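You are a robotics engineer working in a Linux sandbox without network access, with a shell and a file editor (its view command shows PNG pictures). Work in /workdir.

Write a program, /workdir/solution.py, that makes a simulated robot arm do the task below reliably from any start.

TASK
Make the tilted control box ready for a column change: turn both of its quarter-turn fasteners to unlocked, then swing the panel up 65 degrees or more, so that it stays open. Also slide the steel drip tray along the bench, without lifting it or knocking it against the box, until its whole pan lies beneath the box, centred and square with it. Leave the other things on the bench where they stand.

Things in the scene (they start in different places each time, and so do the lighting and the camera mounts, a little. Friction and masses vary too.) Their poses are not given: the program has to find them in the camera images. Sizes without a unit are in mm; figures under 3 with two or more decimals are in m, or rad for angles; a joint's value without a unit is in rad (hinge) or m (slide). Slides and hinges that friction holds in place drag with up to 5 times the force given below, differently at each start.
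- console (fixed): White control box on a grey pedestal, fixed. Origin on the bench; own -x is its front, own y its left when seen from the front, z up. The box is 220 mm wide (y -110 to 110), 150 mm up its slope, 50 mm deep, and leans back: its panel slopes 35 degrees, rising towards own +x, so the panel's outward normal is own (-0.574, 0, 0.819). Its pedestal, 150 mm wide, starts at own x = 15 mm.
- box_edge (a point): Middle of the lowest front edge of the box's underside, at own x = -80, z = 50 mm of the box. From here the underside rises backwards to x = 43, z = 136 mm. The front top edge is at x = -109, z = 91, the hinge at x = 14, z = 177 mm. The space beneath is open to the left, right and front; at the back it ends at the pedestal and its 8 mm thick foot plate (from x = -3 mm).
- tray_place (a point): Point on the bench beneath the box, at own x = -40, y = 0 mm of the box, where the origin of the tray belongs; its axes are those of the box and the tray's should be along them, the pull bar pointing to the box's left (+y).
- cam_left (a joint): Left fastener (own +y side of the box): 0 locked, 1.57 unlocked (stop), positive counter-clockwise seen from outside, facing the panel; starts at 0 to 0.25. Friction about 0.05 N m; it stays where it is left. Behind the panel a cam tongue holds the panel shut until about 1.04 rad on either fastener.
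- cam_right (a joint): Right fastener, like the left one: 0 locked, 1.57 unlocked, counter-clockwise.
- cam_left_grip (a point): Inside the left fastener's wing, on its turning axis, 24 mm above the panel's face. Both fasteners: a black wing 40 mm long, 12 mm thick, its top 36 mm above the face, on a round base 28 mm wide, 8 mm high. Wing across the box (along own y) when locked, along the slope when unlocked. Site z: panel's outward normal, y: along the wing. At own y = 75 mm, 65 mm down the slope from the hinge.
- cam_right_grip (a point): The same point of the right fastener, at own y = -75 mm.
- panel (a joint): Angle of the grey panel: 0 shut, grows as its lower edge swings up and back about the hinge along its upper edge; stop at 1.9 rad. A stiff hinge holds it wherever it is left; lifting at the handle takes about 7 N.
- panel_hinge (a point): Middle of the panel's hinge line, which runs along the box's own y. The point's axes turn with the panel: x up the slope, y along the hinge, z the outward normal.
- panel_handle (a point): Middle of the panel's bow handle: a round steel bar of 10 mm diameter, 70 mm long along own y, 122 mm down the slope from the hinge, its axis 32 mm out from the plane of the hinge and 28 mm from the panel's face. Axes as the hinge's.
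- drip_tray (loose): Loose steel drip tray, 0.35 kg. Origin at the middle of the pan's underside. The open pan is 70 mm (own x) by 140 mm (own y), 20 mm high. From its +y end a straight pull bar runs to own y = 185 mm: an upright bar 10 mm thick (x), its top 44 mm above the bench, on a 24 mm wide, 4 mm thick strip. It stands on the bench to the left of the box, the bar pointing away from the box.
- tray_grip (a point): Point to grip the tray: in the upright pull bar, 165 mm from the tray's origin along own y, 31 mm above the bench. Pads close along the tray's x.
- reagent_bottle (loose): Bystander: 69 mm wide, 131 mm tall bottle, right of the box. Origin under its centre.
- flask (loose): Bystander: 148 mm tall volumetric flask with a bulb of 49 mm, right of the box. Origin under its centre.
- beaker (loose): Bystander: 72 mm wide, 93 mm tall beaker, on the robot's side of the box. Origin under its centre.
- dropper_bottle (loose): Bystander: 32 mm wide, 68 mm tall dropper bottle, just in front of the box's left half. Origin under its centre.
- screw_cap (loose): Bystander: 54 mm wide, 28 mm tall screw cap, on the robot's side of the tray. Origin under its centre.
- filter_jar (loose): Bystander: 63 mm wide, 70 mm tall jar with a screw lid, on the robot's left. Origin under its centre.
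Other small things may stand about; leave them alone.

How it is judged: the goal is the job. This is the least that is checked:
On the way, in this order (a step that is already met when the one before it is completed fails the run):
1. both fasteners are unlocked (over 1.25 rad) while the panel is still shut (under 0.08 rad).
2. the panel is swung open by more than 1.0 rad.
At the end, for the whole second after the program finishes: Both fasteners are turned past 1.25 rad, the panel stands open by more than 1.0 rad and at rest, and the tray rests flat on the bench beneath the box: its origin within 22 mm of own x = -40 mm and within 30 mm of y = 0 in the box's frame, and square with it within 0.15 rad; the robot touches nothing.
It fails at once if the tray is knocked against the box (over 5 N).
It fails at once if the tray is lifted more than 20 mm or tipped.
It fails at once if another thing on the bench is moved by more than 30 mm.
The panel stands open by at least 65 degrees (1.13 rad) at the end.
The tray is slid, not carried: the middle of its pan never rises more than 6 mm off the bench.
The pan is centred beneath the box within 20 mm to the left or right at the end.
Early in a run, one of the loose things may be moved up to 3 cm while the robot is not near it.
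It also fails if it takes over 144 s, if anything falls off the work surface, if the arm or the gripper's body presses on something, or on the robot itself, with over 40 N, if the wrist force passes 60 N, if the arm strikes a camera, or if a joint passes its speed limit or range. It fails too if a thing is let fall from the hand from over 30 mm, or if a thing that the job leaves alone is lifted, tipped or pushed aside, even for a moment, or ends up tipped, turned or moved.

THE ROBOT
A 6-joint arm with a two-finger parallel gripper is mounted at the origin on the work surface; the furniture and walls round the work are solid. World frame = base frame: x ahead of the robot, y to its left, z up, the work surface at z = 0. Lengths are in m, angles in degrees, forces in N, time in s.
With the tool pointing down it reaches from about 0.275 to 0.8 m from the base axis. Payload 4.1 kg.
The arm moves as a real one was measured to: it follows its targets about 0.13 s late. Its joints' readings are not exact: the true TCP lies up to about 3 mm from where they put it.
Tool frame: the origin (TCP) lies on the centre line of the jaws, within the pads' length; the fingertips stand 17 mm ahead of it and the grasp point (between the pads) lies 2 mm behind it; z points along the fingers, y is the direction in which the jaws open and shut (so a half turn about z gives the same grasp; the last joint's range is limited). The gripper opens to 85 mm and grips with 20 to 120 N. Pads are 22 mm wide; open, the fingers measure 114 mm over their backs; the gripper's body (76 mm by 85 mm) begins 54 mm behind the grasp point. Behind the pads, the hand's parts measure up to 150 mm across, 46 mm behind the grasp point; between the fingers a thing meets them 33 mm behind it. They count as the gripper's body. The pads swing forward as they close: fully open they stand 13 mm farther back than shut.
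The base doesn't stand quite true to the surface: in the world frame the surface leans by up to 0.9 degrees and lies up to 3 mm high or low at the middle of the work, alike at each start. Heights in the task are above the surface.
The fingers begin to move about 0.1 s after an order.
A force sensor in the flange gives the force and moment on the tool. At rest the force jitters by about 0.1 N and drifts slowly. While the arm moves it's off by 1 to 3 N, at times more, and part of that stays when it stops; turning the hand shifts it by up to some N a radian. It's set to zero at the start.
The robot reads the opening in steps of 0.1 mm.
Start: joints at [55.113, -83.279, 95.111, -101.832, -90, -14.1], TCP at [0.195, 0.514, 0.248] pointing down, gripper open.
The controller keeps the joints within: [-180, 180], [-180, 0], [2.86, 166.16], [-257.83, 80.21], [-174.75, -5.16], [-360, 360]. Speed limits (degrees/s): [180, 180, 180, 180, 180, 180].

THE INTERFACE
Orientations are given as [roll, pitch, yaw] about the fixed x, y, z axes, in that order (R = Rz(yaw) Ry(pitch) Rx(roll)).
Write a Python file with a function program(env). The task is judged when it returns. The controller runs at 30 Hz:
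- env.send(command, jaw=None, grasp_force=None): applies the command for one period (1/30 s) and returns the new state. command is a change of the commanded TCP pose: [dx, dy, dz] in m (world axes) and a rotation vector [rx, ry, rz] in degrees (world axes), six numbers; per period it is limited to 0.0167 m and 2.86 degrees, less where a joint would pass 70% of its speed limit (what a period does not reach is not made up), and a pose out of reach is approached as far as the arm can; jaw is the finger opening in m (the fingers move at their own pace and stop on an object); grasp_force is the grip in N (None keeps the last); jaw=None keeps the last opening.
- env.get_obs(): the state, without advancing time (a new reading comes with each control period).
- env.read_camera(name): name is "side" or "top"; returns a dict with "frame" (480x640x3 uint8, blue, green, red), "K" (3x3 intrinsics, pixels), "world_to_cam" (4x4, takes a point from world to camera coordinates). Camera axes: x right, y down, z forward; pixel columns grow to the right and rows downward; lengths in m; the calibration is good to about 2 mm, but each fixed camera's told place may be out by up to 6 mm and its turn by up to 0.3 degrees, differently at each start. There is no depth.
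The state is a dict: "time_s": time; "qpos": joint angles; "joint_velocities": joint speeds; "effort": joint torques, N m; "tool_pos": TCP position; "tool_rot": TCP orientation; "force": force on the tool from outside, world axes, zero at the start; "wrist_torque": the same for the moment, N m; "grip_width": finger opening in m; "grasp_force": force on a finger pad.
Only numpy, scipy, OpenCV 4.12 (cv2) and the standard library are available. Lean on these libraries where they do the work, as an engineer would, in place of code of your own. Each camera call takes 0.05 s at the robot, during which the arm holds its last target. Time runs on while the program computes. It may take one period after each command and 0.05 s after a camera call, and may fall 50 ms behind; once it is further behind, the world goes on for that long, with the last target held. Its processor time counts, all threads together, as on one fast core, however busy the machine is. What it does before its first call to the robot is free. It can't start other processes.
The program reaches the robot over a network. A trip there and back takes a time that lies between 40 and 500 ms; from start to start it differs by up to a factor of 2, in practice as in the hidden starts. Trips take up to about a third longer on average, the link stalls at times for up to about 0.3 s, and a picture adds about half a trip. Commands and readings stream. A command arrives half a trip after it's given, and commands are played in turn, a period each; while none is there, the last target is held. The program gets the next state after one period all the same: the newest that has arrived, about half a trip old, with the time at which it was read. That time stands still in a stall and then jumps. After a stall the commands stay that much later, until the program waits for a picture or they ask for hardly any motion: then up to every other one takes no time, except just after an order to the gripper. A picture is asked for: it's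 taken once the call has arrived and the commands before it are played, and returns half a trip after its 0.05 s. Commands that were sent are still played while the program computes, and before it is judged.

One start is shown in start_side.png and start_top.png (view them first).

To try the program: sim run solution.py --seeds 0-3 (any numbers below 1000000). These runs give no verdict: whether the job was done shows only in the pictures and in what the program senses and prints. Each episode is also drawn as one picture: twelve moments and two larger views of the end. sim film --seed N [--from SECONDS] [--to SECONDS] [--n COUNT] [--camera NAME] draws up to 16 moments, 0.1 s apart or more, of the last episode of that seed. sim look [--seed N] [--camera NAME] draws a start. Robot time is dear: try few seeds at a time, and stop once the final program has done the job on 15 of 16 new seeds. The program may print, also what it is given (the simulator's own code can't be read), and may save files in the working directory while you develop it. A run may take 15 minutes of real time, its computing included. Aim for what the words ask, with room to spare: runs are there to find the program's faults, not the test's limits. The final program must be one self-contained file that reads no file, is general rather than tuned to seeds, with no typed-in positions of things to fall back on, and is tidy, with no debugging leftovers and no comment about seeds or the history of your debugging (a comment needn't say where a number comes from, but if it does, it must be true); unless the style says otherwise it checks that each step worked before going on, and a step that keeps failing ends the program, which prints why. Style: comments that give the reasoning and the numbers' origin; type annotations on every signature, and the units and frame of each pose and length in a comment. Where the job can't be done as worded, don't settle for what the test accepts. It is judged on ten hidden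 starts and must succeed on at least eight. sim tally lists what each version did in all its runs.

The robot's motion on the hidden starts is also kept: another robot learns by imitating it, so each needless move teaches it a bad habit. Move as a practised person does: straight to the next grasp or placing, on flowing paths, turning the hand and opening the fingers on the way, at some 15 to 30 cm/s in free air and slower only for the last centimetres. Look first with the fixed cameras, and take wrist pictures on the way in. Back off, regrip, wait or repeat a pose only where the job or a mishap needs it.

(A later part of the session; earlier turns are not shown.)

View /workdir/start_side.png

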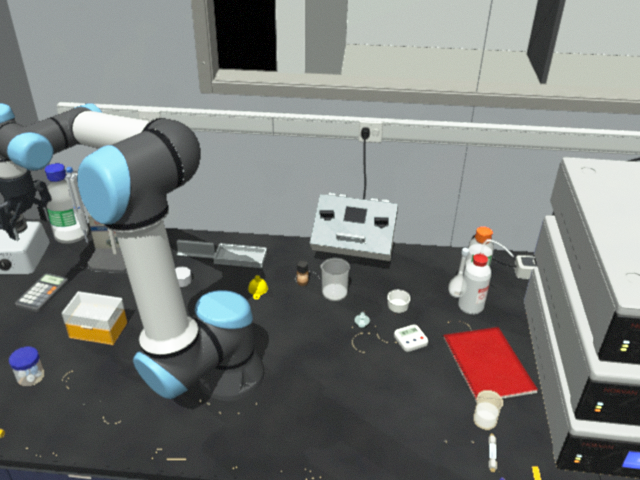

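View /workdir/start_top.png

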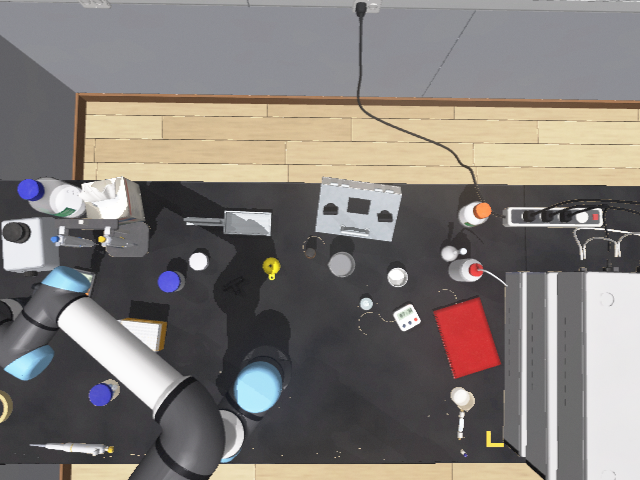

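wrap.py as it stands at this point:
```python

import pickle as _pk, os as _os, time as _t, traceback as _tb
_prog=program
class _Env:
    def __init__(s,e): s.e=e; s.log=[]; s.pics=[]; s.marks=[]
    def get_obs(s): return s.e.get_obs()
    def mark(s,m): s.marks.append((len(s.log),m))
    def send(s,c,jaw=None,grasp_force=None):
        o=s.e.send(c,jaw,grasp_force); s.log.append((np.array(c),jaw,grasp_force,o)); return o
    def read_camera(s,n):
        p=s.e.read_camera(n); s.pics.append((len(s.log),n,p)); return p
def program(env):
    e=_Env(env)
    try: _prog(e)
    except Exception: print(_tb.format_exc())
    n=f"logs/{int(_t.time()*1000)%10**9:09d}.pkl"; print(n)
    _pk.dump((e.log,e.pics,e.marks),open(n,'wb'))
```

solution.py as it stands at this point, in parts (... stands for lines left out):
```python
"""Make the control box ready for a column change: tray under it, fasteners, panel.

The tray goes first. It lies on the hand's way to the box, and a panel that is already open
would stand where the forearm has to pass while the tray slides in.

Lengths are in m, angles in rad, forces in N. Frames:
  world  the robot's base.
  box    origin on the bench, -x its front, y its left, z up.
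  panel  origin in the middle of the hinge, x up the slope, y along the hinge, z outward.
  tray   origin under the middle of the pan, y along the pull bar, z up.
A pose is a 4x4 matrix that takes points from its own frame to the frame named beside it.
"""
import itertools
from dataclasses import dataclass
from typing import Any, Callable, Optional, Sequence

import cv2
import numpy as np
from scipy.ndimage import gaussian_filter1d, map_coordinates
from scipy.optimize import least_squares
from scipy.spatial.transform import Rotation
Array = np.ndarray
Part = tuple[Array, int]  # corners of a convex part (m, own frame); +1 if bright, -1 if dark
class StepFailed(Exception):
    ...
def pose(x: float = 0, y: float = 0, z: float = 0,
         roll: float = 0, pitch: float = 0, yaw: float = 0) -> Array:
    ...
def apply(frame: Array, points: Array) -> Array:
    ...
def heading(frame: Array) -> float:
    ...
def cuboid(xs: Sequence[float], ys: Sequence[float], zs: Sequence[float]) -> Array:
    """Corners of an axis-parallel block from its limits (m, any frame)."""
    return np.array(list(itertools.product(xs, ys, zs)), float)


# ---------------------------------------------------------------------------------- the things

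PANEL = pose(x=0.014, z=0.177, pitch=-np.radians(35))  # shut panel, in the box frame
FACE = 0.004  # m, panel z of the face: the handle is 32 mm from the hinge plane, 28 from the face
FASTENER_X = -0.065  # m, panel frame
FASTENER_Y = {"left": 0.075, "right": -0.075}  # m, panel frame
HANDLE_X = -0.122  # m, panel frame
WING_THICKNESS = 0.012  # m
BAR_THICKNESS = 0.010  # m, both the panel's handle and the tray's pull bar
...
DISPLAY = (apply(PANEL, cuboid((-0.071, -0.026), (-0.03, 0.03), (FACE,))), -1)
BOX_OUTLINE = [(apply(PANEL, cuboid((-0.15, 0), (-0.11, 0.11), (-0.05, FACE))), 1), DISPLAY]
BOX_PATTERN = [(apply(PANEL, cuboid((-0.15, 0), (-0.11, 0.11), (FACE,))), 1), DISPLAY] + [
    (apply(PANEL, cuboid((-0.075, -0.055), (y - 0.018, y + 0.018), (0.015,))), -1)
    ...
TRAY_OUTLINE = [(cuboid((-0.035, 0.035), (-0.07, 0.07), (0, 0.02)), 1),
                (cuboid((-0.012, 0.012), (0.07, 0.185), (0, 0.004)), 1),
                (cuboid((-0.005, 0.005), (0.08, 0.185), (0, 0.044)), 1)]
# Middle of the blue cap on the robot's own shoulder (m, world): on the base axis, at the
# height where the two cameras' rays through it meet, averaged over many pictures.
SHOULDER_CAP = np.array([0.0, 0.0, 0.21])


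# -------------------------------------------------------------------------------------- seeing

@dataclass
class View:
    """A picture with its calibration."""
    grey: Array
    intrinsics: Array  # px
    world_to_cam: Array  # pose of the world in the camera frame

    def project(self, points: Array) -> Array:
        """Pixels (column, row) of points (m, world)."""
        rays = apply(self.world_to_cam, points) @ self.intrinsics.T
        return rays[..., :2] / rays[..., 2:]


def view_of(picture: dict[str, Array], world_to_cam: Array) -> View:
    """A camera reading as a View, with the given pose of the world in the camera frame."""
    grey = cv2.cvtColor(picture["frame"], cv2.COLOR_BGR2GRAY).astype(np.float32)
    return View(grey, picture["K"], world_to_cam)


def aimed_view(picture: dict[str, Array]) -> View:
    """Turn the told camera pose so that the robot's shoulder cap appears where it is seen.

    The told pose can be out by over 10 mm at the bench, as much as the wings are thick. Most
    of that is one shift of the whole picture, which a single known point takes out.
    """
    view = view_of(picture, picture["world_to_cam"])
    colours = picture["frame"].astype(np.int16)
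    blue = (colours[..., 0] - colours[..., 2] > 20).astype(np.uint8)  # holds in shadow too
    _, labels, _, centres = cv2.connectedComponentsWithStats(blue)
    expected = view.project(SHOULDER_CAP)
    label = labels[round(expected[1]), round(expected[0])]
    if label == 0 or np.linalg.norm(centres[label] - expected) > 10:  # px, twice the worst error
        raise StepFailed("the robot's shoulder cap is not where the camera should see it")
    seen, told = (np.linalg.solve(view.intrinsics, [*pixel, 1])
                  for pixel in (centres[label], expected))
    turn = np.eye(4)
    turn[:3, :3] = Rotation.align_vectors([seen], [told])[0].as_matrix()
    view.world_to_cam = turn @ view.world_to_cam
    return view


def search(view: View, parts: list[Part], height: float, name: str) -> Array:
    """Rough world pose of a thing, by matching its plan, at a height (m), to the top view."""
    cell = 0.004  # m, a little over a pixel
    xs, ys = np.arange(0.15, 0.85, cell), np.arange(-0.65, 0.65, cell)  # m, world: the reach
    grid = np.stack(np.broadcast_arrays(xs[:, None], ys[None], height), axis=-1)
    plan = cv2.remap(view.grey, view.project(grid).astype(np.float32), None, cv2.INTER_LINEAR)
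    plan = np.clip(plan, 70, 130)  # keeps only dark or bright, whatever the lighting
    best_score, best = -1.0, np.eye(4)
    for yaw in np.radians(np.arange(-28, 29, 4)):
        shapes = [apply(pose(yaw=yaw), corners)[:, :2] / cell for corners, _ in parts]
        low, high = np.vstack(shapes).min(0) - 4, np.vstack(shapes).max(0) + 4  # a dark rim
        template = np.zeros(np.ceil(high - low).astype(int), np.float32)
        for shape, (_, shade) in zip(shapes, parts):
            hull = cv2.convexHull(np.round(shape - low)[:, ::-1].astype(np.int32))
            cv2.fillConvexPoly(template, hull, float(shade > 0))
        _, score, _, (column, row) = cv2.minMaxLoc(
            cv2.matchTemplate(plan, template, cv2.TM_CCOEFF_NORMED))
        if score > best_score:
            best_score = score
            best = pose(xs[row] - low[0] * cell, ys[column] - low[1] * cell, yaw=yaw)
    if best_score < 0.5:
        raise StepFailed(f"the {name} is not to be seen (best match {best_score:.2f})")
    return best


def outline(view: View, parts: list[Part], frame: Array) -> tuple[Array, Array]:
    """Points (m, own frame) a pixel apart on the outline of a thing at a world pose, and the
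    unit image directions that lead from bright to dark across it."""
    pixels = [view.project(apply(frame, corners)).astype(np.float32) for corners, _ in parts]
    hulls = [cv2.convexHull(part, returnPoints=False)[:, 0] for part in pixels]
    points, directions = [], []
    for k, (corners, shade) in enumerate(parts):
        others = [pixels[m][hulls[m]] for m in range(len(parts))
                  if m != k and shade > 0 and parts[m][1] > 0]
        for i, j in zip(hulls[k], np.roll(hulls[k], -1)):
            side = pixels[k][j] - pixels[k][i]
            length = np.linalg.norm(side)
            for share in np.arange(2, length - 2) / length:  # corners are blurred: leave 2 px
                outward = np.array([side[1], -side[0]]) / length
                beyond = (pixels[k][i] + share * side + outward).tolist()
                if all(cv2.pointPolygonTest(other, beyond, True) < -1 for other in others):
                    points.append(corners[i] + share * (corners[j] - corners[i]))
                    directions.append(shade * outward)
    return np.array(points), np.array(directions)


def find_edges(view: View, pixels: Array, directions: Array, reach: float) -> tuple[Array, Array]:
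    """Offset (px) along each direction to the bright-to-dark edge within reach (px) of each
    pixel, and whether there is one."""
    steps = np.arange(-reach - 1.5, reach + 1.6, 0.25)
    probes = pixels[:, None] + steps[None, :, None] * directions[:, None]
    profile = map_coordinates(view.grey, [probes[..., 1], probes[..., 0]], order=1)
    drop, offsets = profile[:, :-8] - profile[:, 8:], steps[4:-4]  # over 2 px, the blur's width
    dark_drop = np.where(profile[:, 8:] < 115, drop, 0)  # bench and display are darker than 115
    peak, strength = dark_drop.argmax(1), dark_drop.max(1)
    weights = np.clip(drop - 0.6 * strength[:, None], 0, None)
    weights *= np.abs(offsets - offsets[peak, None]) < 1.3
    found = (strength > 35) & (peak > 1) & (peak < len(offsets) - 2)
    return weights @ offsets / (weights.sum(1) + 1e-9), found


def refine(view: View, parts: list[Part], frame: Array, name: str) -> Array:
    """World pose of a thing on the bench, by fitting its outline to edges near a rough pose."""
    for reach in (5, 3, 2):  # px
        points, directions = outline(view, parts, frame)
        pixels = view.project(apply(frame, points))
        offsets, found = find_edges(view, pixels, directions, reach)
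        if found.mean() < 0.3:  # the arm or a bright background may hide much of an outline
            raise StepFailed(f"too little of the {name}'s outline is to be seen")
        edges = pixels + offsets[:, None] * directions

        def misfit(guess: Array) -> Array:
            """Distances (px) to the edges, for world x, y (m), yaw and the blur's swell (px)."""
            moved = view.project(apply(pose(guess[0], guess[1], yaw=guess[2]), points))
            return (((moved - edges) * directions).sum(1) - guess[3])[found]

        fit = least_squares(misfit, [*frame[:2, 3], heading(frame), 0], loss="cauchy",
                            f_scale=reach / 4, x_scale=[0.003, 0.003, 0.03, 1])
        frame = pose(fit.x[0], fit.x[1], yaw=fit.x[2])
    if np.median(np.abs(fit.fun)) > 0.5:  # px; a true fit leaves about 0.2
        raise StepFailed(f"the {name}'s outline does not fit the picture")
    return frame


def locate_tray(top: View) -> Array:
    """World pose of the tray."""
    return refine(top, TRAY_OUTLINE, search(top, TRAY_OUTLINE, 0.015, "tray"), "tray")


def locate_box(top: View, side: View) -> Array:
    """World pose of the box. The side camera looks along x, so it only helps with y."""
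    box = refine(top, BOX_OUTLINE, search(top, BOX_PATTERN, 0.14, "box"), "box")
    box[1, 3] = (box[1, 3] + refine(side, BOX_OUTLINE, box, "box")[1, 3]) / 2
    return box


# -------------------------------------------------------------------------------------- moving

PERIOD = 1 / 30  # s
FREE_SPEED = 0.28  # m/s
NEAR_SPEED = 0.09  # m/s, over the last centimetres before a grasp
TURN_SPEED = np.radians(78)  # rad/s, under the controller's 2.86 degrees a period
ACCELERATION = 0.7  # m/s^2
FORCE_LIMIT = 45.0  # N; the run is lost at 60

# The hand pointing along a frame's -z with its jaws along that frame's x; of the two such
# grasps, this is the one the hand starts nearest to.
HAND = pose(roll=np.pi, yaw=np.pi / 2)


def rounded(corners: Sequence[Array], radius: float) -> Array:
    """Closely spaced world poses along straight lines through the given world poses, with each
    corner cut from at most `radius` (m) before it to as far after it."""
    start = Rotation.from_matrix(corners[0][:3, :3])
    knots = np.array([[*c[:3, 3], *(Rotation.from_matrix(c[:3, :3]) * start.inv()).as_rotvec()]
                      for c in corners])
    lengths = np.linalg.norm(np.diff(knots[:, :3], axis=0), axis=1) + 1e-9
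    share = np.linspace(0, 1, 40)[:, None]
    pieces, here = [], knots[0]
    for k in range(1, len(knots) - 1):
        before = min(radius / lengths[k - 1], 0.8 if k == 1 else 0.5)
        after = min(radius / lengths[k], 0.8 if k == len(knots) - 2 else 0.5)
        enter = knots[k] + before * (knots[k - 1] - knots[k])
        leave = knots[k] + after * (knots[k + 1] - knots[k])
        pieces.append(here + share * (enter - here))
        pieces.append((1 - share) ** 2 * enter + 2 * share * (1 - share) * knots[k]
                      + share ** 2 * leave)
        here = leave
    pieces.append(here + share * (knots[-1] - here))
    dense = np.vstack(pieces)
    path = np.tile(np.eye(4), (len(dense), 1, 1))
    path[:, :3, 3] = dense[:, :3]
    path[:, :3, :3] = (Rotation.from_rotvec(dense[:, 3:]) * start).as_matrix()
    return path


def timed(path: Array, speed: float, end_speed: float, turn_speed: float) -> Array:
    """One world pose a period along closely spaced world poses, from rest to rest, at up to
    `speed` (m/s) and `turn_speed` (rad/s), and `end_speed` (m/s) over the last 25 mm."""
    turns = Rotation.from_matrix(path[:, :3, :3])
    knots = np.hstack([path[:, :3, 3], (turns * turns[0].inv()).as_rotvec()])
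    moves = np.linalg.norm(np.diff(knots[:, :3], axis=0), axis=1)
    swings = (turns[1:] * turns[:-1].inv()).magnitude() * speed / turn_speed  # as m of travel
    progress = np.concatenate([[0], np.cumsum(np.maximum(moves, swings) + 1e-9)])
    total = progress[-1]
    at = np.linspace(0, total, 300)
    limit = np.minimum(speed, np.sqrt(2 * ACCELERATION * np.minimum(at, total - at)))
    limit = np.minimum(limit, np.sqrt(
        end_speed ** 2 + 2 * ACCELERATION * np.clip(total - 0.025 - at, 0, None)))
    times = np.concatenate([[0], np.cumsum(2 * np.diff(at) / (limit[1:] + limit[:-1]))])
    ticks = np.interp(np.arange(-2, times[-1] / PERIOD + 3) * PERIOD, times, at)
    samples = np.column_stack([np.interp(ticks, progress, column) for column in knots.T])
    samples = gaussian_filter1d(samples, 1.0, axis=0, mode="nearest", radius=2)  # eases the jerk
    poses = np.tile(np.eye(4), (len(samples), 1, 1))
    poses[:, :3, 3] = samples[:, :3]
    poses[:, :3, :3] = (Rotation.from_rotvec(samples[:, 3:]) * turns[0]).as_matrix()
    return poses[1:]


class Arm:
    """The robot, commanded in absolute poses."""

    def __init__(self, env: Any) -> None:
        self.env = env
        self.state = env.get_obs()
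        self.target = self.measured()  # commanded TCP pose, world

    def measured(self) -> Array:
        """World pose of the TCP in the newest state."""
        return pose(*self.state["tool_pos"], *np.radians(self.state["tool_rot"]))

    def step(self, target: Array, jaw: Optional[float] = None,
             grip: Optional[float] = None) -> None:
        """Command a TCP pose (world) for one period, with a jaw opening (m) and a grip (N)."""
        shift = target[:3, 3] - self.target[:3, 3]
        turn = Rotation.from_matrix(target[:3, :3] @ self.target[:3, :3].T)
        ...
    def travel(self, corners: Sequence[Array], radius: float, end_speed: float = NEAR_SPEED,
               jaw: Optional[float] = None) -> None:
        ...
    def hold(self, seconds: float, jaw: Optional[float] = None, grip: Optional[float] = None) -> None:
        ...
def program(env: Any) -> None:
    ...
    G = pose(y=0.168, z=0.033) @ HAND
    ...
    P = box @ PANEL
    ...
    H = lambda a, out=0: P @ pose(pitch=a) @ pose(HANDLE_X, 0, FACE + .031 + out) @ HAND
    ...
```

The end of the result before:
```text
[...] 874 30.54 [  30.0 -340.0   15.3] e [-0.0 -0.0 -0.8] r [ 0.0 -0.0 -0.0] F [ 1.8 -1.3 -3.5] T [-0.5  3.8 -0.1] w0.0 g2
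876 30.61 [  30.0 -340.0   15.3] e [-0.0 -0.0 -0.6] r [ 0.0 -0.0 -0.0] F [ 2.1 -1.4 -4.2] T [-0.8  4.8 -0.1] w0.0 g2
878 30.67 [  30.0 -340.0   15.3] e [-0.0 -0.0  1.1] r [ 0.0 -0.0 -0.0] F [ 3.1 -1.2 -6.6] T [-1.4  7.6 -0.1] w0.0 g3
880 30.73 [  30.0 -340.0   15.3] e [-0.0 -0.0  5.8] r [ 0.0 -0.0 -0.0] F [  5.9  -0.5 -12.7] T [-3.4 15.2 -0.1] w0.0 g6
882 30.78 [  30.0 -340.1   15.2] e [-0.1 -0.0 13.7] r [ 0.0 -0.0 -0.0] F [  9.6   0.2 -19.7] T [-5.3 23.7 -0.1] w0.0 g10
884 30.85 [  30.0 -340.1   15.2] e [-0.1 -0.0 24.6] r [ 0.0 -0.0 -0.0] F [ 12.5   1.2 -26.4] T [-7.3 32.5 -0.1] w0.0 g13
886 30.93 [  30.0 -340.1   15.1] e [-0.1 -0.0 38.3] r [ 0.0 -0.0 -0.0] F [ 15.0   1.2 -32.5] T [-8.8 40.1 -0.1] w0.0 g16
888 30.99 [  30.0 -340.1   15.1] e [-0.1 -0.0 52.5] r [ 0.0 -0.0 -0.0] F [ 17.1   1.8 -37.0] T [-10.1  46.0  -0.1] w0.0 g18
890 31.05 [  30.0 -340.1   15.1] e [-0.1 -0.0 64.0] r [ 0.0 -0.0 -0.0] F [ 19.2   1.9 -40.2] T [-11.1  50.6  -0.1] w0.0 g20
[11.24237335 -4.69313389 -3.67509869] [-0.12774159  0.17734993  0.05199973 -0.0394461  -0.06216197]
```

```bash
cd /workdir; python3 - <<'E'
s=open('solution.py').read()
s=s[:s.index("class Arm:")]
s=s.replace("""  world  the robot's base.
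""","""  world  the robot's base.
  bench  the world tilted onto the work surface, z = 0 on it.
""").replace("""  tray   origin under the middle of the pan, y along the pull bar, z up.
""","""  tray   origin under the middle of the pan, y along the pull bar, z up.
  tool   origin at the TCP, z along the fingers, y the way the jaws move.
""").replace("A pose is a 4x4 matrix that takes points from its own frame to the frame named beside it.","A pose is a 4x4 matrix that takes points from its own frame to the frame named beside it.")
s=s.replace("""PANEL = pose(x=0.014""","""# The bench in the world frame. The base stands alike at each start; this is the plane through
# five points that were touched with the fingertips (within 0.2 mm of all five).
BENCH = pose(z=-0.0037, roll=-0.0047, pitch=-0.0112)

PANEL = pose(x=0.014""")
s=s.replace("""    grid = np.stack(np.broadcast_arrays(xs[:, None], ys[None], height), axis=-1)
""","""    grid = apply(BENCH, np.stack(np.broadcast_arrays(xs[:, None], ys[None], height), axis=-1))
""").replace("# m, world: the reach","# m, bench: the reach")
s=s.replace("best = pose(xs[row]","best = BENCH @ pose(xs[row]")
s=s.replace('''            """Distances (px) to the edges, for world x, y (m), yaw and the blur's swell (px)."""
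            moved = view.project(apply(pose(guess[0], guess[1], yaw=guess[2]), points))
''','''            """Distances (px) to the edges after a move by own x, y (m) and yaw (rad), less
            the amount (px) by which blur swells bright things."""
            moved = view.project(apply(frame @ pose(guess[0], guess[1], yaw=guess[2]), points))
''').replace('''[*frame[:2, 3], heading(frame), 0], loss="cauchy",
                            f_scale=reach / 4, x_scale''','''np.zeros(4), loss="cauchy", f_scale=reach / 4,
                            x_scale''').replace("frame = pose(fit.x[0]","frame = frame @ pose(fit.x[0]")
s=s.replace("FORCE_LIMIT = 45.0  # N; the run is lost at 60","""FORCE_LIMIT = 52.0  # N: above the stiffest hinge's 35, below the wrist's 60
OPENING = 0.036  # m: 12 mm to spare on each side of a wing, and quick to shut
PATIENCE = 2.5  # s to wait for a reading: two slow round trips, a stall and the jaws' travel
TRIES = 3""")
s+='''@dataclass
class Hold:
    """How a thing is held while it is moved."""
    thickness: float  # m, between the pads
    grip: float  # N
    give: Array  # rows: unit directions (tool frame) in which the thing leads the hand
    speed: float  # m/s
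    turn_speed: float  # rad/s
    press: float = 0.0  # m along the fingers by which the hand leans on the thing's support


class Arm:
    """The robot, commanded in absolute poses."""

    def __init__(self, env: Any) -> None:
        self.env = env
        self.state = env.get_obs()
        self.target = self.measured()  # commanded TCP pose, world
        self.yielded = np.zeros(3)  # m, world: how far a held thing has led the hand off its path
        self.grasped_at = self.target  # TCP pose, world, when the jaws last shut on a thing

    def measured(self) -> Array:
        """World pose of the TCP in the newest state."""
        return pose(*self.state["tool_pos"], *np.radians(self.state["tool_rot"]))

    def step(self, target: Array, jaw: Optional[float] = None,
             grip: Optional[float] = None) -> None:
        """Command a TCP pose (world) for one period, with a jaw opening (m) and a grip (N)."""
        shift = target[:3, 3] - self.target[:3, 3]
        turn = Rotation.from_matrix(target[:3, :3] @ self.target[:3, :3].T)
        self.state = self.env.send([*shift, *turn.as_rotvec(degrees=True)], jaw, grip)
        self.target = target
        force = np.linalg.norm(self.state["force"])
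        if force > FORCE_LIMIT:
            raise StepFailed(f"the hand met a force of {force:.0f} N")

    def travel(self, corners: Sequence[Array], radius: float, end_speed: float = NEAR_SPEED,
               jaw: Optional[float] = None) -> None:
        """Move in free air by way of TCP poses (world), rounding corners by `radius` (m),
        arriving at `end_speed` (m/s) and setting the jaw opening (m) on the way."""
        path = rounded([self.target, *corners], radius)
        for target in timed(path, FREE_SPEED, end_speed, TURN_SPEED):
            self.step(target, jaw)
            jaw = None

    def backed_off(self, distance: float) -> Array:
        """The commanded TCP pose (world), drawn back along the fingers by a distance (m)."""
        return self.target @ pose(z=-distance)

    def holds(self, hold: Hold) -> bool:
        """Whether the thing lies flat between the pads, which sink in by up to 2 mm."""
        excess = self.state["grip_width"] - hold.thickness
        return -0.004 < excess < 0.002 and self.state["grasp_force"] > 10

    def give_way(self, target: Array, path: Array, hold: Hold, jaw: Optional[float] = None,
                 grip: Optional[float] = None) -> int:
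        """Like step(), but let the held thing lead the hand off its path (world poses).
        Returns the index of the pose on the path that the hand is read to have reached.

        The arm bends by about 1 mm under 10 N, so its joints show where the thing pulls it,
        and moving the target there takes the strain off. Unlike force feedback, this does not
        overshoot when readings are late, nor mind the force sensor's drift as the hand turns.
        """
        hand = self.measured()
        gaps = (path - hand)[:, :3] * [0.1, 0.1, 0.1, 1]  # axes count as 0.1 m long
        reached = int(np.linalg.norm(gaps, axis=(1, 2)).argmin())
        off_path = hand[:3, 3] + hold.press * hand[:3, 2] - path[reached, :3, 3]
        give = hold.give @ hand[:3, :3].T
        self.yielded += 0.4 * give.T @ give @ (off_path - self.yielded)  # 0.4 smooths the steps
        self.step(pose(*self.yielded) @ target, jaw, grip)
        return reached

    def move_thing(self, path: Array, hold: Hold) -> float:
        """Grasp a thing at the first of a path's TCP poses (world), take it along the path and
        let go. Returns the share of the path (0 to 1) over which it was seen to be held."""
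        self.yielded = np.zeros(3)
        waiting = round(PATIENCE / PERIOD)
        # The lightest grip first: off centre, one pad meets the thing before the other.
        self.step(path[0], jaw=0.0, grip=20.0)
        for _ in range(waiting):
            self.give_way(path[0], path, hold)
            if self.holds(hold):
                break
        self.grasped_at = self.measured()
        held = 0
        if self.holds(hold):
            targets = timed(path, hold.speed, hold.speed, hold.turn_speed)
            for tick in range(len(targets) + waiting):
                reached = self.give_way(targets[min(tick, len(targets) - 1)], path, hold,
                                        grip=hold.grip if tick == 0 else None)
                if not self.holds(hold):
                    break
                held = reached
                if tick >= len(targets) and held >= 0.98 * (len(path) - 1):
                    break
        self.step(self.target, jaw=OPENING)
        for _ in range(5):  # with the arm's own lag, enough for the pads to come free
            self.step(self.target)
        return held / (len(path) - 1)


# ------------------------------------------------------------------------------------- the job

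DONE = 0.95  # share of a path that counts as all of it; a loaded arm falls a little short

# TCP in the tray frame. At y = 168 mm the pads (22 mm) are wholly on the bar, and the gripper's
# body ends up some 20 mm from the box's side; the fingertips stay 12 mm above the strip.
TRAY_GRIP = pose(y=0.168, z=0.033) @ HAND
# m, box x of the tray's origin. At the nominal -40 mm the pan would pass the foot plate by
# 2 mm, less than the cameras' error; this passes it by 10 mm, the pan still wholly under the box.
LANE_X = -0.048
LANE_Y = 0.19  # m, box y by which the tray is in its lane: the pan's end is 10 mm short of the box
TRAY_HOLD = Hold(BAR_THICKNESS, 40.0, np.array([[0.0, 0, 1]]), 0.16, 0.6, press=0.0002)

WING_START = 0.125  # rad, the middle of the wings' start range; the pads square up the rest
WING_DEPTH = FACE + 0.033  # m, panel z of the TCP: fingertips 8 mm clear of the round base
# 40 N across the 22 mm pads holds 0.9 N m; the stiffest fastener takes 0.25.
WING_HOLD = Hold(WING_THICKNESS, 40.0, np.eye(3), 0.2, 0.95)

PANEL_OPEN = np.radians(78)  # 65 are asked for; the bar could slip by 6 and still be held
HANDLE_DEPTH = FACE + 0.029  # m, panel z of the TCP: the bar lies 16 mm behind the fingertips
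# The hinge fixes the handle's distance from it and its place along it. Friction alone carries
# the lift of up to 35 N, hence the firm grip.
HANDLE_RADIAL = np.array([0, HANDLE_X, -HANDLE_DEPTH]) / np.hypot(HANDLE_X, HANDLE_DEPTH)
HANDLE_HOLD = Hold(BAR_THICKNESS, 70.0, np.array([[1.0, 0, 0], HANDLE_RADIAL]), 0.1, 0.65)

STAND_OFF = 0.042  # m back from a grip on the panel: the fingertips pass 20 mm over the wings


def tray_path(box: Array, tray: Array) -> Array:
    """TCP poses (world) that slide the tray from its world pose to under the box (world pose).

    The tray is lined up first, then goes straight in from the side: other things stand in
    front of the box, and the foot plate is behind the lane.
    """
    start = np.linalg.inv(box) @ tray
    x, y = start[:2, 3]
    along = np.linspace(0, 1, 400)
    merge = np.clip(along * y / max(y - LANE_Y, 0.03), 0, 1)
    merge = merge ** 2 * (3 - 2 * merge)
    return np.array([box @ pose(x + m * (LANE_X - x), (1 - a) * y, yaw=(1 - m) * heading(start))
                     @ TRAY_GRIP for a, m in zip(along, merge)])


def slide_tray(arm: Arm, top: View, box: Array, tray: Array) -> None:
    """Slide the tray, last seen at a world pose, under the box (world pose)."""
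    hover = pose(z=0.06) @ tray @ TRAY_GRIP
    # Across first and outwards second: tall things stand at the back of the bench.
    across = arm.target.copy()
    across[1, 3] = hover[1, 3] + 0.02
    arm.travel([across, pose(z=0.08) @ hover, hover], 0.15, FREE_SPEED, jaw=OPENING)
    for _ in range(TRIES):
        # The tray may have been moved since the last look.
        tray = locate_tray(view_of(arm.env.read_camera("top"), top.world_to_cam))
        path = tray_path(box, tray)
        arm.travel([pose(z=0.04) @ path[0], path[0]], 0.02)
        if arm.move_thing(path, TRAY_HOLD) >= DONE:
            return
        arm.travel([arm.backed_off(0.06)], 0.0, FREE_SPEED)
    raise StepFailed("the tray could not be held by its pull bar")


def swing(arm: Arm, name: str, hand_at: Callable[[float], Array], angle: float, goal: float,
          hold: Hold, lift: float) -> None:
    """Turn a hinged thing from an angle to a goal (rad); hand_at gives the TCP pose (world) that
    holds it at an angle. The hand leaves its last place by `lift` (m) along the fingers."""
    for _ in range(TRIES):
        path = np.array([hand_at(a) for a in np.linspace(angle, goal, 200)])
        arm.travel([arm.backed_off(lift), path[0] @ pose(z=-STAND_OFF), path[0]],
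                   radius=0.015 + lift / 4)
        share = arm.move_thing(path, hold)
        if share >= DONE:
            return
        angle, lift = angle + share * (goal - angle), STAND_OFF  # take it up where it was lost
    raise StepFailed(f"the {name} got no further than {np.degrees(angle):.0f} degrees")


def unlock(arm: Arm, panel: Array, side: str, lift: float) -> Array:
    """Unlock one fastener on the shut panel (world pose), leaving the hand's last place by
    `lift` (m). Returns the panel's world pose, corrected by where the fastener was felt."""
    axis = panel @ pose(FASTENER_X, FASTENER_Y[side], WING_DEPTH)
    swing(arm, f"{side} fastener", lambda angle: axis @ pose(yaw=angle) @ HAND,
          WING_START, np.pi / 2, WING_HOLD, lift)
    # The pads centre the hand on the wing: up the slope when locked, across it when unlocked.
    locked, unlocked = (np.linalg.inv(axis) @ hand for hand in (arm.grasped_at, arm.target))
    return panel @ pose(x=locked[0, 3], y=unlocked[1, 3])


def open_panel(arm: Arm, panel: Array) -> None:
    """Swing the shut panel (world pose) open by its handle, and take the hand off it."""
    handle = pose(x=HANDLE_X, z=HANDLE_DEPTH) @ HAND  # TCP, panel frame
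    swing(arm, "panel", lambda angle: panel @ pose(pitch=angle) @ handle,
          0.0, PANEL_OPEN, HANDLE_HOLD, STAND_OFF)
    arm.travel([arm.backed_off(STAND_OFF)], 0.0, FREE_SPEED)


def program(env: Any) -> None:
    """Do the job, or print why it was given up."""
    try:
        arm = Arm(env)
        top, side = (aimed_view(env.read_camera(name)) for name in ("top", "side"))
        box = locate_box(top, side)
        slide_tray(arm, top, box, locate_tray(top))
        # From the pull bar the hand rises 0.17 m, to pass over the box's side.
        panel = unlock(arm, box @ PANEL, "left", lift=0.17)
        panel = unlock(arm, panel, "right", lift=STAND_OFF)
        open_panel(arm, panel)
        print("Done: tray under the box, both fasteners unlocked, panel open.")
    except StepFailed as failure:
        print(f"Stopped: {failure}.")
'''
open('solution.py','w').write(s)
E
cat > wrap.py <<'E'

import pickle as _pk, os as _os, time as _t, traceback as _tb
_prog=program
class _Env:
    def __init__(s,e): s.e=e; s.log=[]; s.pics=[]; s.marks=[]; s.info=[]
    def get_obs(s): return s.e.get_obs()
    def mark(s,m): s.marks.append((len(s.log),m))
    def send(s,c,jaw=None,grasp_force=None):
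        o=s.e.send(c,jaw,grasp_force); s.log.append((np.array(c),jaw,grasp_force,o)); return o
    def read_camera(s,n):
        p=s.e.read_camera(n); s.pics.append((len(s.log),n,p)); return p
_mt=Arm.move_thing; _tr=Arm.travel; _lt=locate_tray; _lb=locate_box
def _mt2(s,path,hold):
    s.env.mark('hold'); i=len(s.env.log); r=_mt(s,path,hold)
    L=s.env.log[i:]; g=(np.linalg.inv(path[0])@s.grasped_at)[:3,3]*1e3; e=(np.linalg.inv(path[-1])@s.target)[:3,3]*1e3
    w=[l[3]['grip_width']*1e3 for l in L if l[3]['grasp_force']>15] or [0]
    print(f"t{s.state['time_s']:.1f} share {r:.3f} grasp {g.round(1)} end {e.round(1)} Fmax {max(np.linalg.norm(l[3]['force']) for l in L):.0f} w {min(w):.1f}-{max(w):.1f} q3 {s.state['qpos'][2]:.0f}")
    return r
def _tr2(s,*a,**k):
    s.env.mark('travel'); return _tr(s,*a,**k)
def _p(n,f):
    def g(*a):
        r=f(*a); print(n,(r[:2,3]*1e3).round(1),round(np.degrees(heading(r)),1)); return r
    return g
Arm.move_thing=_mt2; Arm.travel=_tr2; locate_tray=_p('tray',_lt); locate_box=_p('box',_lb)
def program(env):
    e=_Env(env)
    try: _prog(e)
    except Exception: print(_tb.format_exc())
    for _ in range(25): e.send(np.zeros(6))
    e.read_camera('top'); e.read_camera('side')
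    n=f"logs/{int(_t.time()*1000)%10**9:09d}.pkl"; print(n)
    _pk.dump((e.log,e.pics,e.marks),open(n,'wb'))
E
python3 - <<'E'
import sys; sys.path.insert(0,'/workdir')
from solution import *
import pickle,glob,time
np.set_printoptions(precision=1,suppress=True)
print((HAND[:3,:3]@HANDLE_RADIAL).round(2).tolist())
R=[]
for f in sorted(glob.glob('/workdir/data/c*.pkl')):
    d=pickle.load(open(f,'rb'));t0=time.process_time()
    t,s=aimed_view(d['top']),aimed_view(d['side'])
    b=refine(t,BOX_OUTLINE,search(t,BOX_PATTERN,.14,''),''); b2=refine(s,BOX_OUTLINE,b,''); tr=locate_tray(t)
    rel=np.linalg.inv(b)@tr;t1=time.process_time(); tray_path(b,tr)
    R.append(np.r_[(b2-b)[:2,3]*1e3,np.degrees(heading(b2)-heading(b))])
    print(b[:2,3]*1e3,R[-1],rel[:2,3]*1e3,round(np.degrees(heading(rel))),round(t1-t0,2),round(time.process_time()-t1,3))
print(np.mean(R,0),np.std(R,0))
E
cat solution.py wrap.py > dev.py; sim run dev.py --seeds 1-2
```

```text
[-0.97, 0.0, 0.26]
[ 495.7 -229.4] [-2.   1.1  0.1] [-27.5 262.4] -5 0.17 0.01
[ 498.7 -307.2] [-1.6  3.8 -0.1] [-84.2 361.9] 14 0.19 0.009
[ 491.7 -303.1] [-3.1  2.3 -0.1] [-74.5 348.4] -3 0.16 0.011
[ 488.2 -309.5] [-1.6  3.2  0.3] [-49.4 340.5] -7 0.17 0.01
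[ 501.6 -246.6] [-0.2  2.6  0.3] [-83.8 266.6] -5 0.18 0.011
[ 503.5 -279.9] [0.9 5.2 0.1] [-84.4 296.1] 1 0.17 0.01
[ 498.9 -296.4] [-4.4 -0.7 -0.3] [-43.8 341.2] 0 0.17 0.012
[ 492.8 -227.4] [-1.4  3.7  0.1] [-14.  255.7] -4 0.17 0.01
[ 499.8 -234.3] [-1.5  1.5  0.4] [-76.5 292.6] 13 0.18 0.012
[ 504.  -304.9] [-1.6  3.9 -0. ] [-28.7 369.6] 9 0.17 0.01
[ 487.9 -279.8] [-2.8  2.5  0.3] [-90.8 336.6] 0 0.16 0.011
[ 506.  -312.2] [-2.   0.3  0.1] [-86. 314.] 15 0.15 0.01
[-1.8  2.5  0.1] [1.3 1.6 0.2]
seed 1: stopped at 6.02 s: the force at the wrist passed 60 N (6.02 s, 0.05 s of it while the program computed)
  peaks (forces smoothed over 0.04 s; joint_speed as a share of its limit): {'wrist_N': 61.82, 'joint_speed': 0.33}
  printed:
    box [ 495.7 -228.9] 3.9
    tray [450.4  30.5] -1.5
    tray [473.2  20.3] -1.4
seed 2: stopped at 6.15 s: the arm or the gripper's body pressed on something with over 40 N (gripper body on panel_c0) (6.15 s)
  peaks (forces smoothed over 0.04 s; joint_speed as a share of its limit): {'wrist_N': 38.34, 'joint_speed': 0.28}
  printed:
    box [ 491.7 -302. ] -7.3
    tray [462.3  51.9] -9.9
    tray [ 417.7 -351.8] -12.1
seed 1 drawn, picture: /workdir/pics/film_19_1.png
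seed 2 drawn, picture: /workdir/pics/film_19_2.png
2 run
```

```bash
cd /workdir; sim film --seed 1 --from 3.5 --to 6.0 --n 12 --camera top; sim film --seed 2 --from 3.5 --to 6.0 --n 6 --camera top
```

View /workdir/pics/film_19_1.png

```text
picture: /workdir/pics/part_1_1.png
picture: /workdir/pics/part_2_2.png
```

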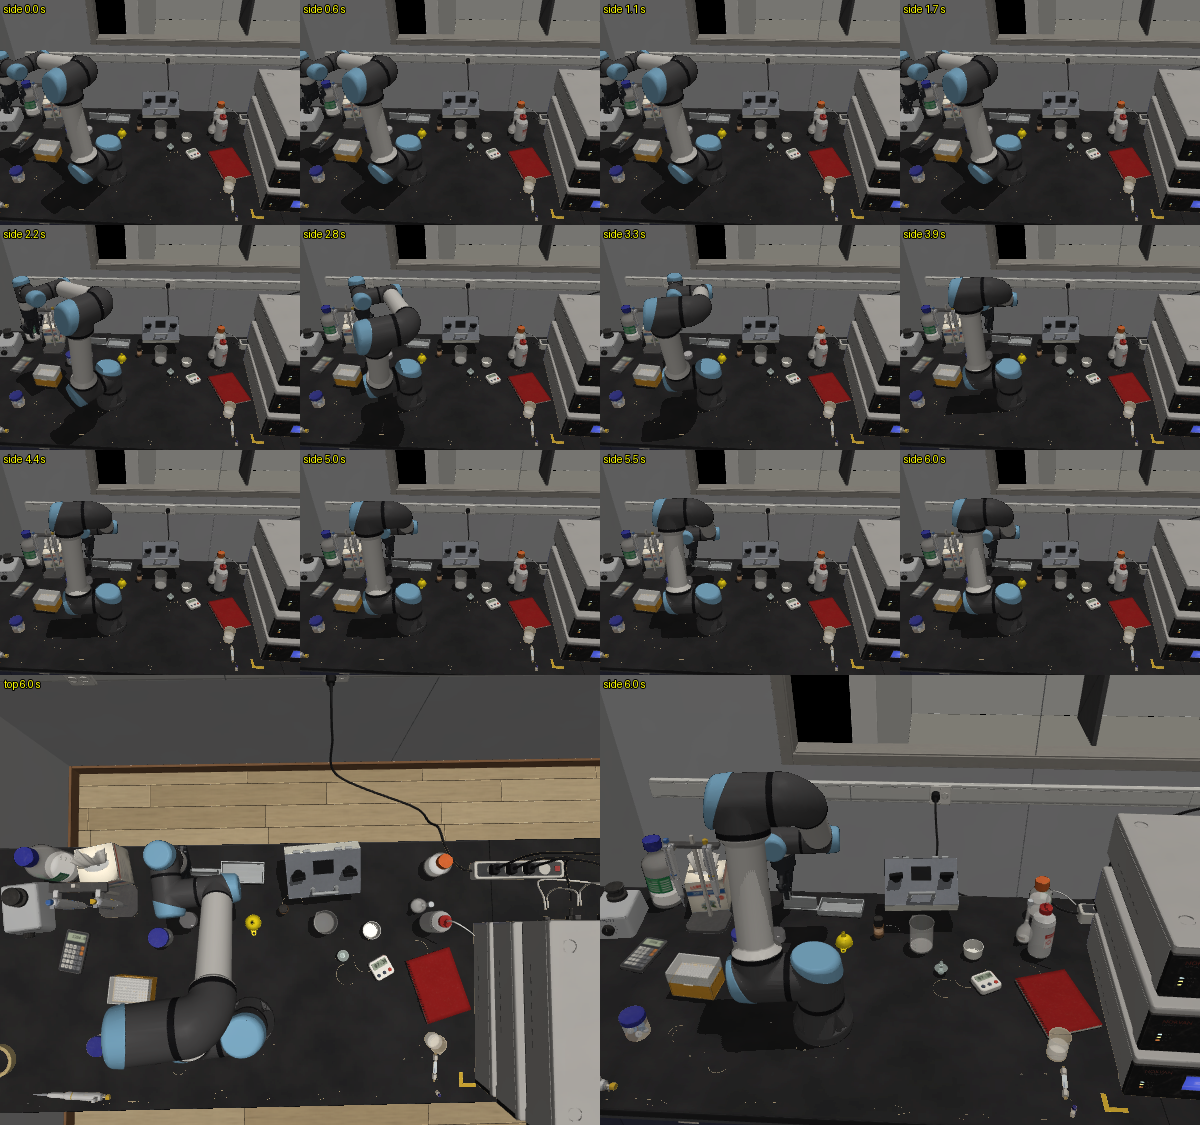

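View /workdir/pics/part_1_1.png

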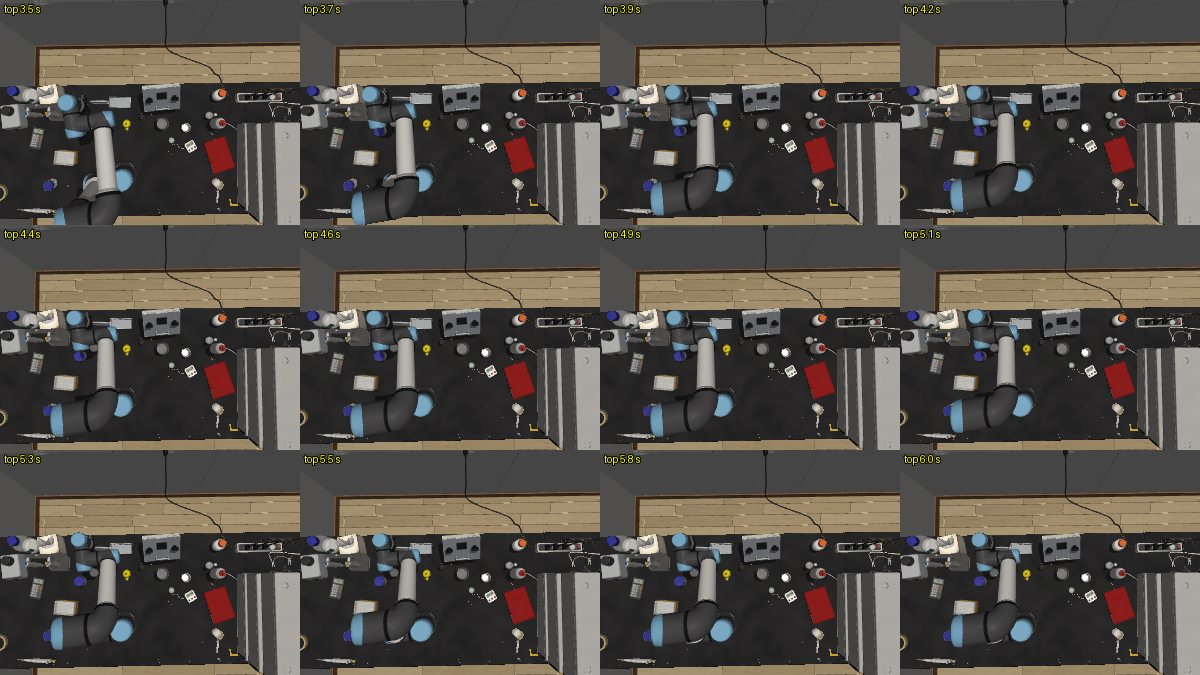

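```bash
cd /workdir; cat > idle.py <<'E'
import numpy as np, cv2
def program(env):
    ref=None
    while env.get_obs()['time_s']<11:
        p=env.read_camera('top'); g=cv2.GaussianBlur(p['frame'],(3,3),0).astype(int)
        if ref is not None:
            m=abs(g-ref).max(2)>40
            if m.sum()>25:
                v,u=np.nonzero(m); print(round(env.get_obs()['time_s'],1),m.sum(),'px',u.min(),u.max(),v.min(),v.max())
        ref=g
        for _ in range(10): env.send(np.zeros(6))
E
sim run idle.py --seeds 20-27 | grep -v -e peaks -e drawn
```

```text
seed 20: ran (13.32 s)
seed 21: ran (13.41 s)
seed 22: ran (13.15 s)
seed 23: ran (12.91 s)
seed 24: ran (13.57 s)
seed 25: ran (13.09 s)
seed 26: ran (13.64 s)
seed 27: ran (12.93 s)
8 run
```

```bash
cd /workdir; python3 - <<'E'
s=open('solution.py').read()
def rep(a,b):
    global s
    assert s.count(a)==1,a
    s=s.replace(a,b)
rep('''def search(view: View, parts: list[Part], height: float, name: str) -> Array:
    """Rough world pose of a thing, by matching its plan, at a height (m), to the top view."""
''','''def search(view: View, parts: list[Part], height: float, name: str,
           near: Optional[Array] = None) -> Array:
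    """Rough world pose of a thing, by matching its plan, at a height (m), to the top view:
    anywhere in reach, or within 45 mm of a world pose `near`."""
''')
rep('''        _, score, _, (column, row) = cv2.minMaxLoc(
            cv2.matchTemplate(plan, template, cv2.TM_CCOEFF_NORMED))
        if score > best_score:
            best_score = score
            best = BENCH @ pose(xs[row] - low[0] * cell, ys[column] - low[1] * cell, yaw=yaw)
''','''        scores = cv2.matchTemplate(plan, template, cv2.TM_CCOEFF_NORMED)
        x, y = xs[:scores.shape[0]] - low[0] * cell, ys[:scores.shape[1]] - low[1] * cell
        if near is not None:
            scores[np.hypot(x[:, None] - near[0, 3], y - near[1, 3]) > 0.045] = -1
        _, score, _, (column, row) = cv2.minMaxLoc(scores)
        if score > best_score:
            best_score, best = score, BENCH @ pose(x[row], y[column], yaw=yaw)
''')
rep('''def refine(view: View, parts: list[Part], frame: Array, name: str) -> Array:
    """World pose of a thing on the bench, by fitting its outline to edges near a rough pose."""''',
'''def refine(view: View, parts: list[Part], frame: Array, name: str, least_share: float) -> Array:
    """World pose of a thing on the bench, by fitting its outline to the edges near a rough
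    world pose. At least the given share of the outline must then lie on an edge."""''')
rep('''        if found.mean() < 0.3:  # the arm or a bright background may hide much of an outline
            raise StepFailed(f"too little of the {name}'s outline is to be seen")
''','''        if not found.any():
            raise StepFailed(f"the {name}'s outline is not to be seen")
''')
rep('''    if np.median(np.abs(fit.fun)) > 0.5:  # px; a true fit leaves about 0.2
        raise StepFailed(f"the {name}'s outline does not fit the picture")
''','''    share = np.sum(np.abs(fit.fun) < 0.8) / len(points)  # px; a true edge is within about 0.3
    if share < least_share:
        raise StepFailed(f"only {share:.0%} of the {name}'s outline fits the picture")
''')
rep('''def locate_tray(top: View) -> Array:
    """World pose of the tray."""
    return refine(top, TRAY_OUTLINE, search(top, TRAY_OUTLINE, 0.015, "tray"), "tray")
''','''def locate_tray(top: View, near: Optional[Array] = None) -> Array:
    """World pose of the tray, given its last known world pose if there is one."""
    return refine(top, TRAY_OUTLINE, search(top, TRAY_OUTLINE, 0.015, "tray", near), "tray", 0.65)
''')
rep('''    box = refine(top, BOX_OUTLINE, search(top, BOX_PATTERN, 0.14, "box"), "box")
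    box[1, 3] = (box[1, 3] + refine(side, BOX_OUTLINE, box, "box")[1, 3]) / 2
''','''    # Part of the outline lies against the bright floor or wall, where no edge is looked for.
    box = refine(top, BOX_OUTLINE, search(top, BOX_PATTERN, 0.14, "box"), "box", 0.45)
    box[1, 3] = (box[1, 3] + refine(side, BOX_OUTLINE, box, "box", 0.3)[1, 3]) / 2
''')
a=s.index("    hover = pose(z=0.06)"); b=s.index('    raise StepFailed("the tray could not')
s=s[:a]+'''    # Straight above the bar the wrist would hide the pan, so the hand takes its last look from
    # 0.1 m short of it, the fingertips higher than the things that stand there.
    lookout = pose(x=-0.1, z=0.1) @ tray @ TRAY_GRIP
    # Across first and outwards second: tall things stand at the back of the bench.
    bend = arm.target.copy()
    bend[1:3, 3] = lookout[1, 3] + 0.04, (bend[2, 3] + lookout[2, 3]) / 2 + 0.02
    arm.travel([bend, lookout], 0.2, FREE_SPEED, jaw=OPENING)
    for _ in range(TRIES):
        # The tray may have been moved since it was last seen.
        tray = locate_tray(view_of(arm.env.read_camera("top"), top.world_to_cam), tray)
        path = tray_path(box, tray)
        arm.travel([pose(z=0.06) @ path[0], path[0]], 0.035)
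        share = arm.move_thing(path, TRAY_HOLD)
        if share >= DONE:
            return
        tray = path[round(share * (len(path) - 1))] @ np.linalg.inv(TRAY_GRIP)
        arm.travel([arm.backed_off(0.1), pose(x=-0.1) @ arm.backed_off(0.1)], 0.03, FREE_SPEED)
'''+s[b:]
open('solution.py','w').write(s)
w=open('wrap.py').read()
w=w.replace("s.pics.append((len(s.log),n,p)); return p","s.pics.append((len(s.log),n,p)); return p")
open('wrap.py','w').write(w)
E
cat > shares.py <<'E'
import pickle,glob,re,numpy as np,sys
src=open('solution.py').read().replace("    if share < least_share","    print(name,round(share,2),end=' ')\n    if share < least_share").replace("    if best_score < 0.5","    print('m',round(best_score,2),end=' ')\n    if best_score < 0.5")
exec(src)
for f in sorted(glob.glob('data/c*.pkl')):
    d=pickle.load(open(f,'rb')); t,s=aimed_view(d['top']),aimed_view(d['side']); locate_box(t,s); locate_tray(t); print()
for f in sorted(glob.glob('logs/*'))[3:]:
    p=[x[2] for x in pickle.load(open(f,'rb'))[1]]; t,s=aimed_view(p[0]),aimed_view(p[1]); locate_box(t,s); tr=locate_tray(t); locate_tray(view_of(p[2],t.world_to_cam),tr); print(f)
E
python3 shares.py; cat solution.py wrap.py > dev.py; sim run dev.py --seeds 1-2
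```

```text
m 0.69 box 0.75 box 0.52 m 0.91 tray 0.99 
m 0.66 box 0.82 box 0.52 m 0.93 tray 0.99 
m 0.68 box 0.9 box 0.54 m 0.95 tray 0.99 
m 0.73 box 0.94 box 0.51 m 0.94 tray 1.0 
m 0.7 box 0.68 box 0.56 m 0.93 tray 0.99 
m 0.65 box 0.65 box 0.51 m 0.93 tray 0.99 
m 0.71 box 0.71 box 0.51 m 0.93 tray 0.99 
m 0.74 box 0.92 box 0.5 m 0.93 tray 0.99 
m 0.68 box 0.79 box 0.59 m 0.95 tray 0.99 
m 0.72 box 0.67 box 0.51 m 0.91 tray 0.99 
m 0.66 box 0.89 box 0.49 m 0.94 tray 0.99 
m 0.69 box 0.72 box 0.5 m 0.93 tray 1.0 
seed 1: stopped at 5.10 s: the force at the wrist passed 60 N (5.1 s)
  peaks (forces smoothed over 0.04 s; joint_speed as a share of its limit): {'wrist_N': 66.89, 'joint_speed': 0.35}
  printed:
    box [ 495.7 -228.9] 3.9
    tray [450.4  30.5] -1.5
    tray [450.4  30.5] -1.5
seed 2: stopped at 5.53 s: the force at the wrist passed 60 N (5.53 s)
  peaks (forces smoothed over 0.04 s; joint_speed as a share of its limit): {'wrist_N': 60.6, 'joint_speed': 0.28}
  printed:
    box [ 491.7 -302. ] -7.3
    tray [462.3  51.9] -9.9
    tray [477.2  62.3] -9.8
seed 1 drawn, picture: /workdir/pics/film_29_1.png
seed 2 drawn, picture: /workdir/pics/film_29_2.png
2 run
```

```bash
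cd /workdir; python3 - <<'E'
s=open('solution.py').read()
a='''        off_path = hand[:3, 3] + hold.press * hand[:3, 2] - path[reached, :3, 3]
        give = hold.give @ hand[:3, :3].T
        self.yielded += 0.4 * give.T @ give @ (off_path - self.yielded)  # 0.4 smooths the steps
'''
b='''        if self.state["grasp_force"] > 3:  # before contact, a late reading shows the approach
            off_path = hand[:3, 3] + hold.press * hand[:3, 2] - path[reached, :3, 3]
            give = hold.give @ hand[:3, :3].T
            self.yielded += 0.4 * give.T @ give @ (off_path - self.yielded)  # 0.4: no jerks
'''
assert a in s
open('solution.py','w').write(s.replace(a,b))
w=open('wrap.py').read()
w=w.replace("s.marks=[]; s.info=[]","s.marks=[]; s.n=f'logs/{int(_t.time()*1000)%10**9:09d}.pkl'; print(s.n)\n    def save(s): _pk.dump((s.log,s.pics,s.marks),open(s.n,'wb'))")
w=w.replace("p)); return p","p)); s.save(); return p").replace("o)); return o","o))\n        if np.linalg.norm(o['force'])>35 and len(s.log)%5==0: s.save()\n        return o")
w=w[:w.index('    n=f"logs')]
open('wrap.py','w').write(w)
E
cat solution.py wrap.py > dev.py; sim run dev.py --seeds 2; python3 - <<'E'
import pickle,glob,cv2,numpy as np
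p=pickle.load(open(sorted(glob.glob('logs/*'))[-1],'rb'))[1]
cv2.imwrite('z.png',np.vstack([cv2.resize(p[i][2]['frame'][160:300,130:430],None,fx=4,fy=4,interpolation=cv2.INTER_CUBIC) for i in (0,2)]))
E
```

View /workdir/z.png

```text
seed 2: ran (28.26 s, 0.05 s of it while the program computed)
  peaks (forces smoothed over 0.04 s; joint_speed as a share of its limit): {'wrist_N': 13.95, 'joint_speed': 0.42}
  printed:
    logs/222603200.pkl
    box [ 491.7 -302. ] -7.3
    tray [462.3  51.9] -9.9
    tray [477.2  62.3] -9.8
    t8.6 share 0.985 grasp [ 0.   0.  -0.1] end [0.  0.  0.2] Fmax 7 w 9.3-9.6 q3 124
    t13.4 share 0.985 grasp [-0.  -0.1 -0. ] end [-1.5  1.5 -0.2] Fmax 12 w 11.1-11.5 q3 138
    t18.6 share 0.985 grasp [ 0.   0.1 -0. ] end [-0.8  0.5 -0.2] Fmax 7 w 11.1-11.7 q3 126
    t24.2 share 0.985 grasp [ 0.  -0.1 -0. ] end [-0.3  0.   0. ] Fmax 19 w 7.7-9.2 q3 62
    Done: tray under the box, both fasteners unlocked, panel open.
seed 2 drawn, picture: /workdir/pics/film_30_2.png
1 run
```

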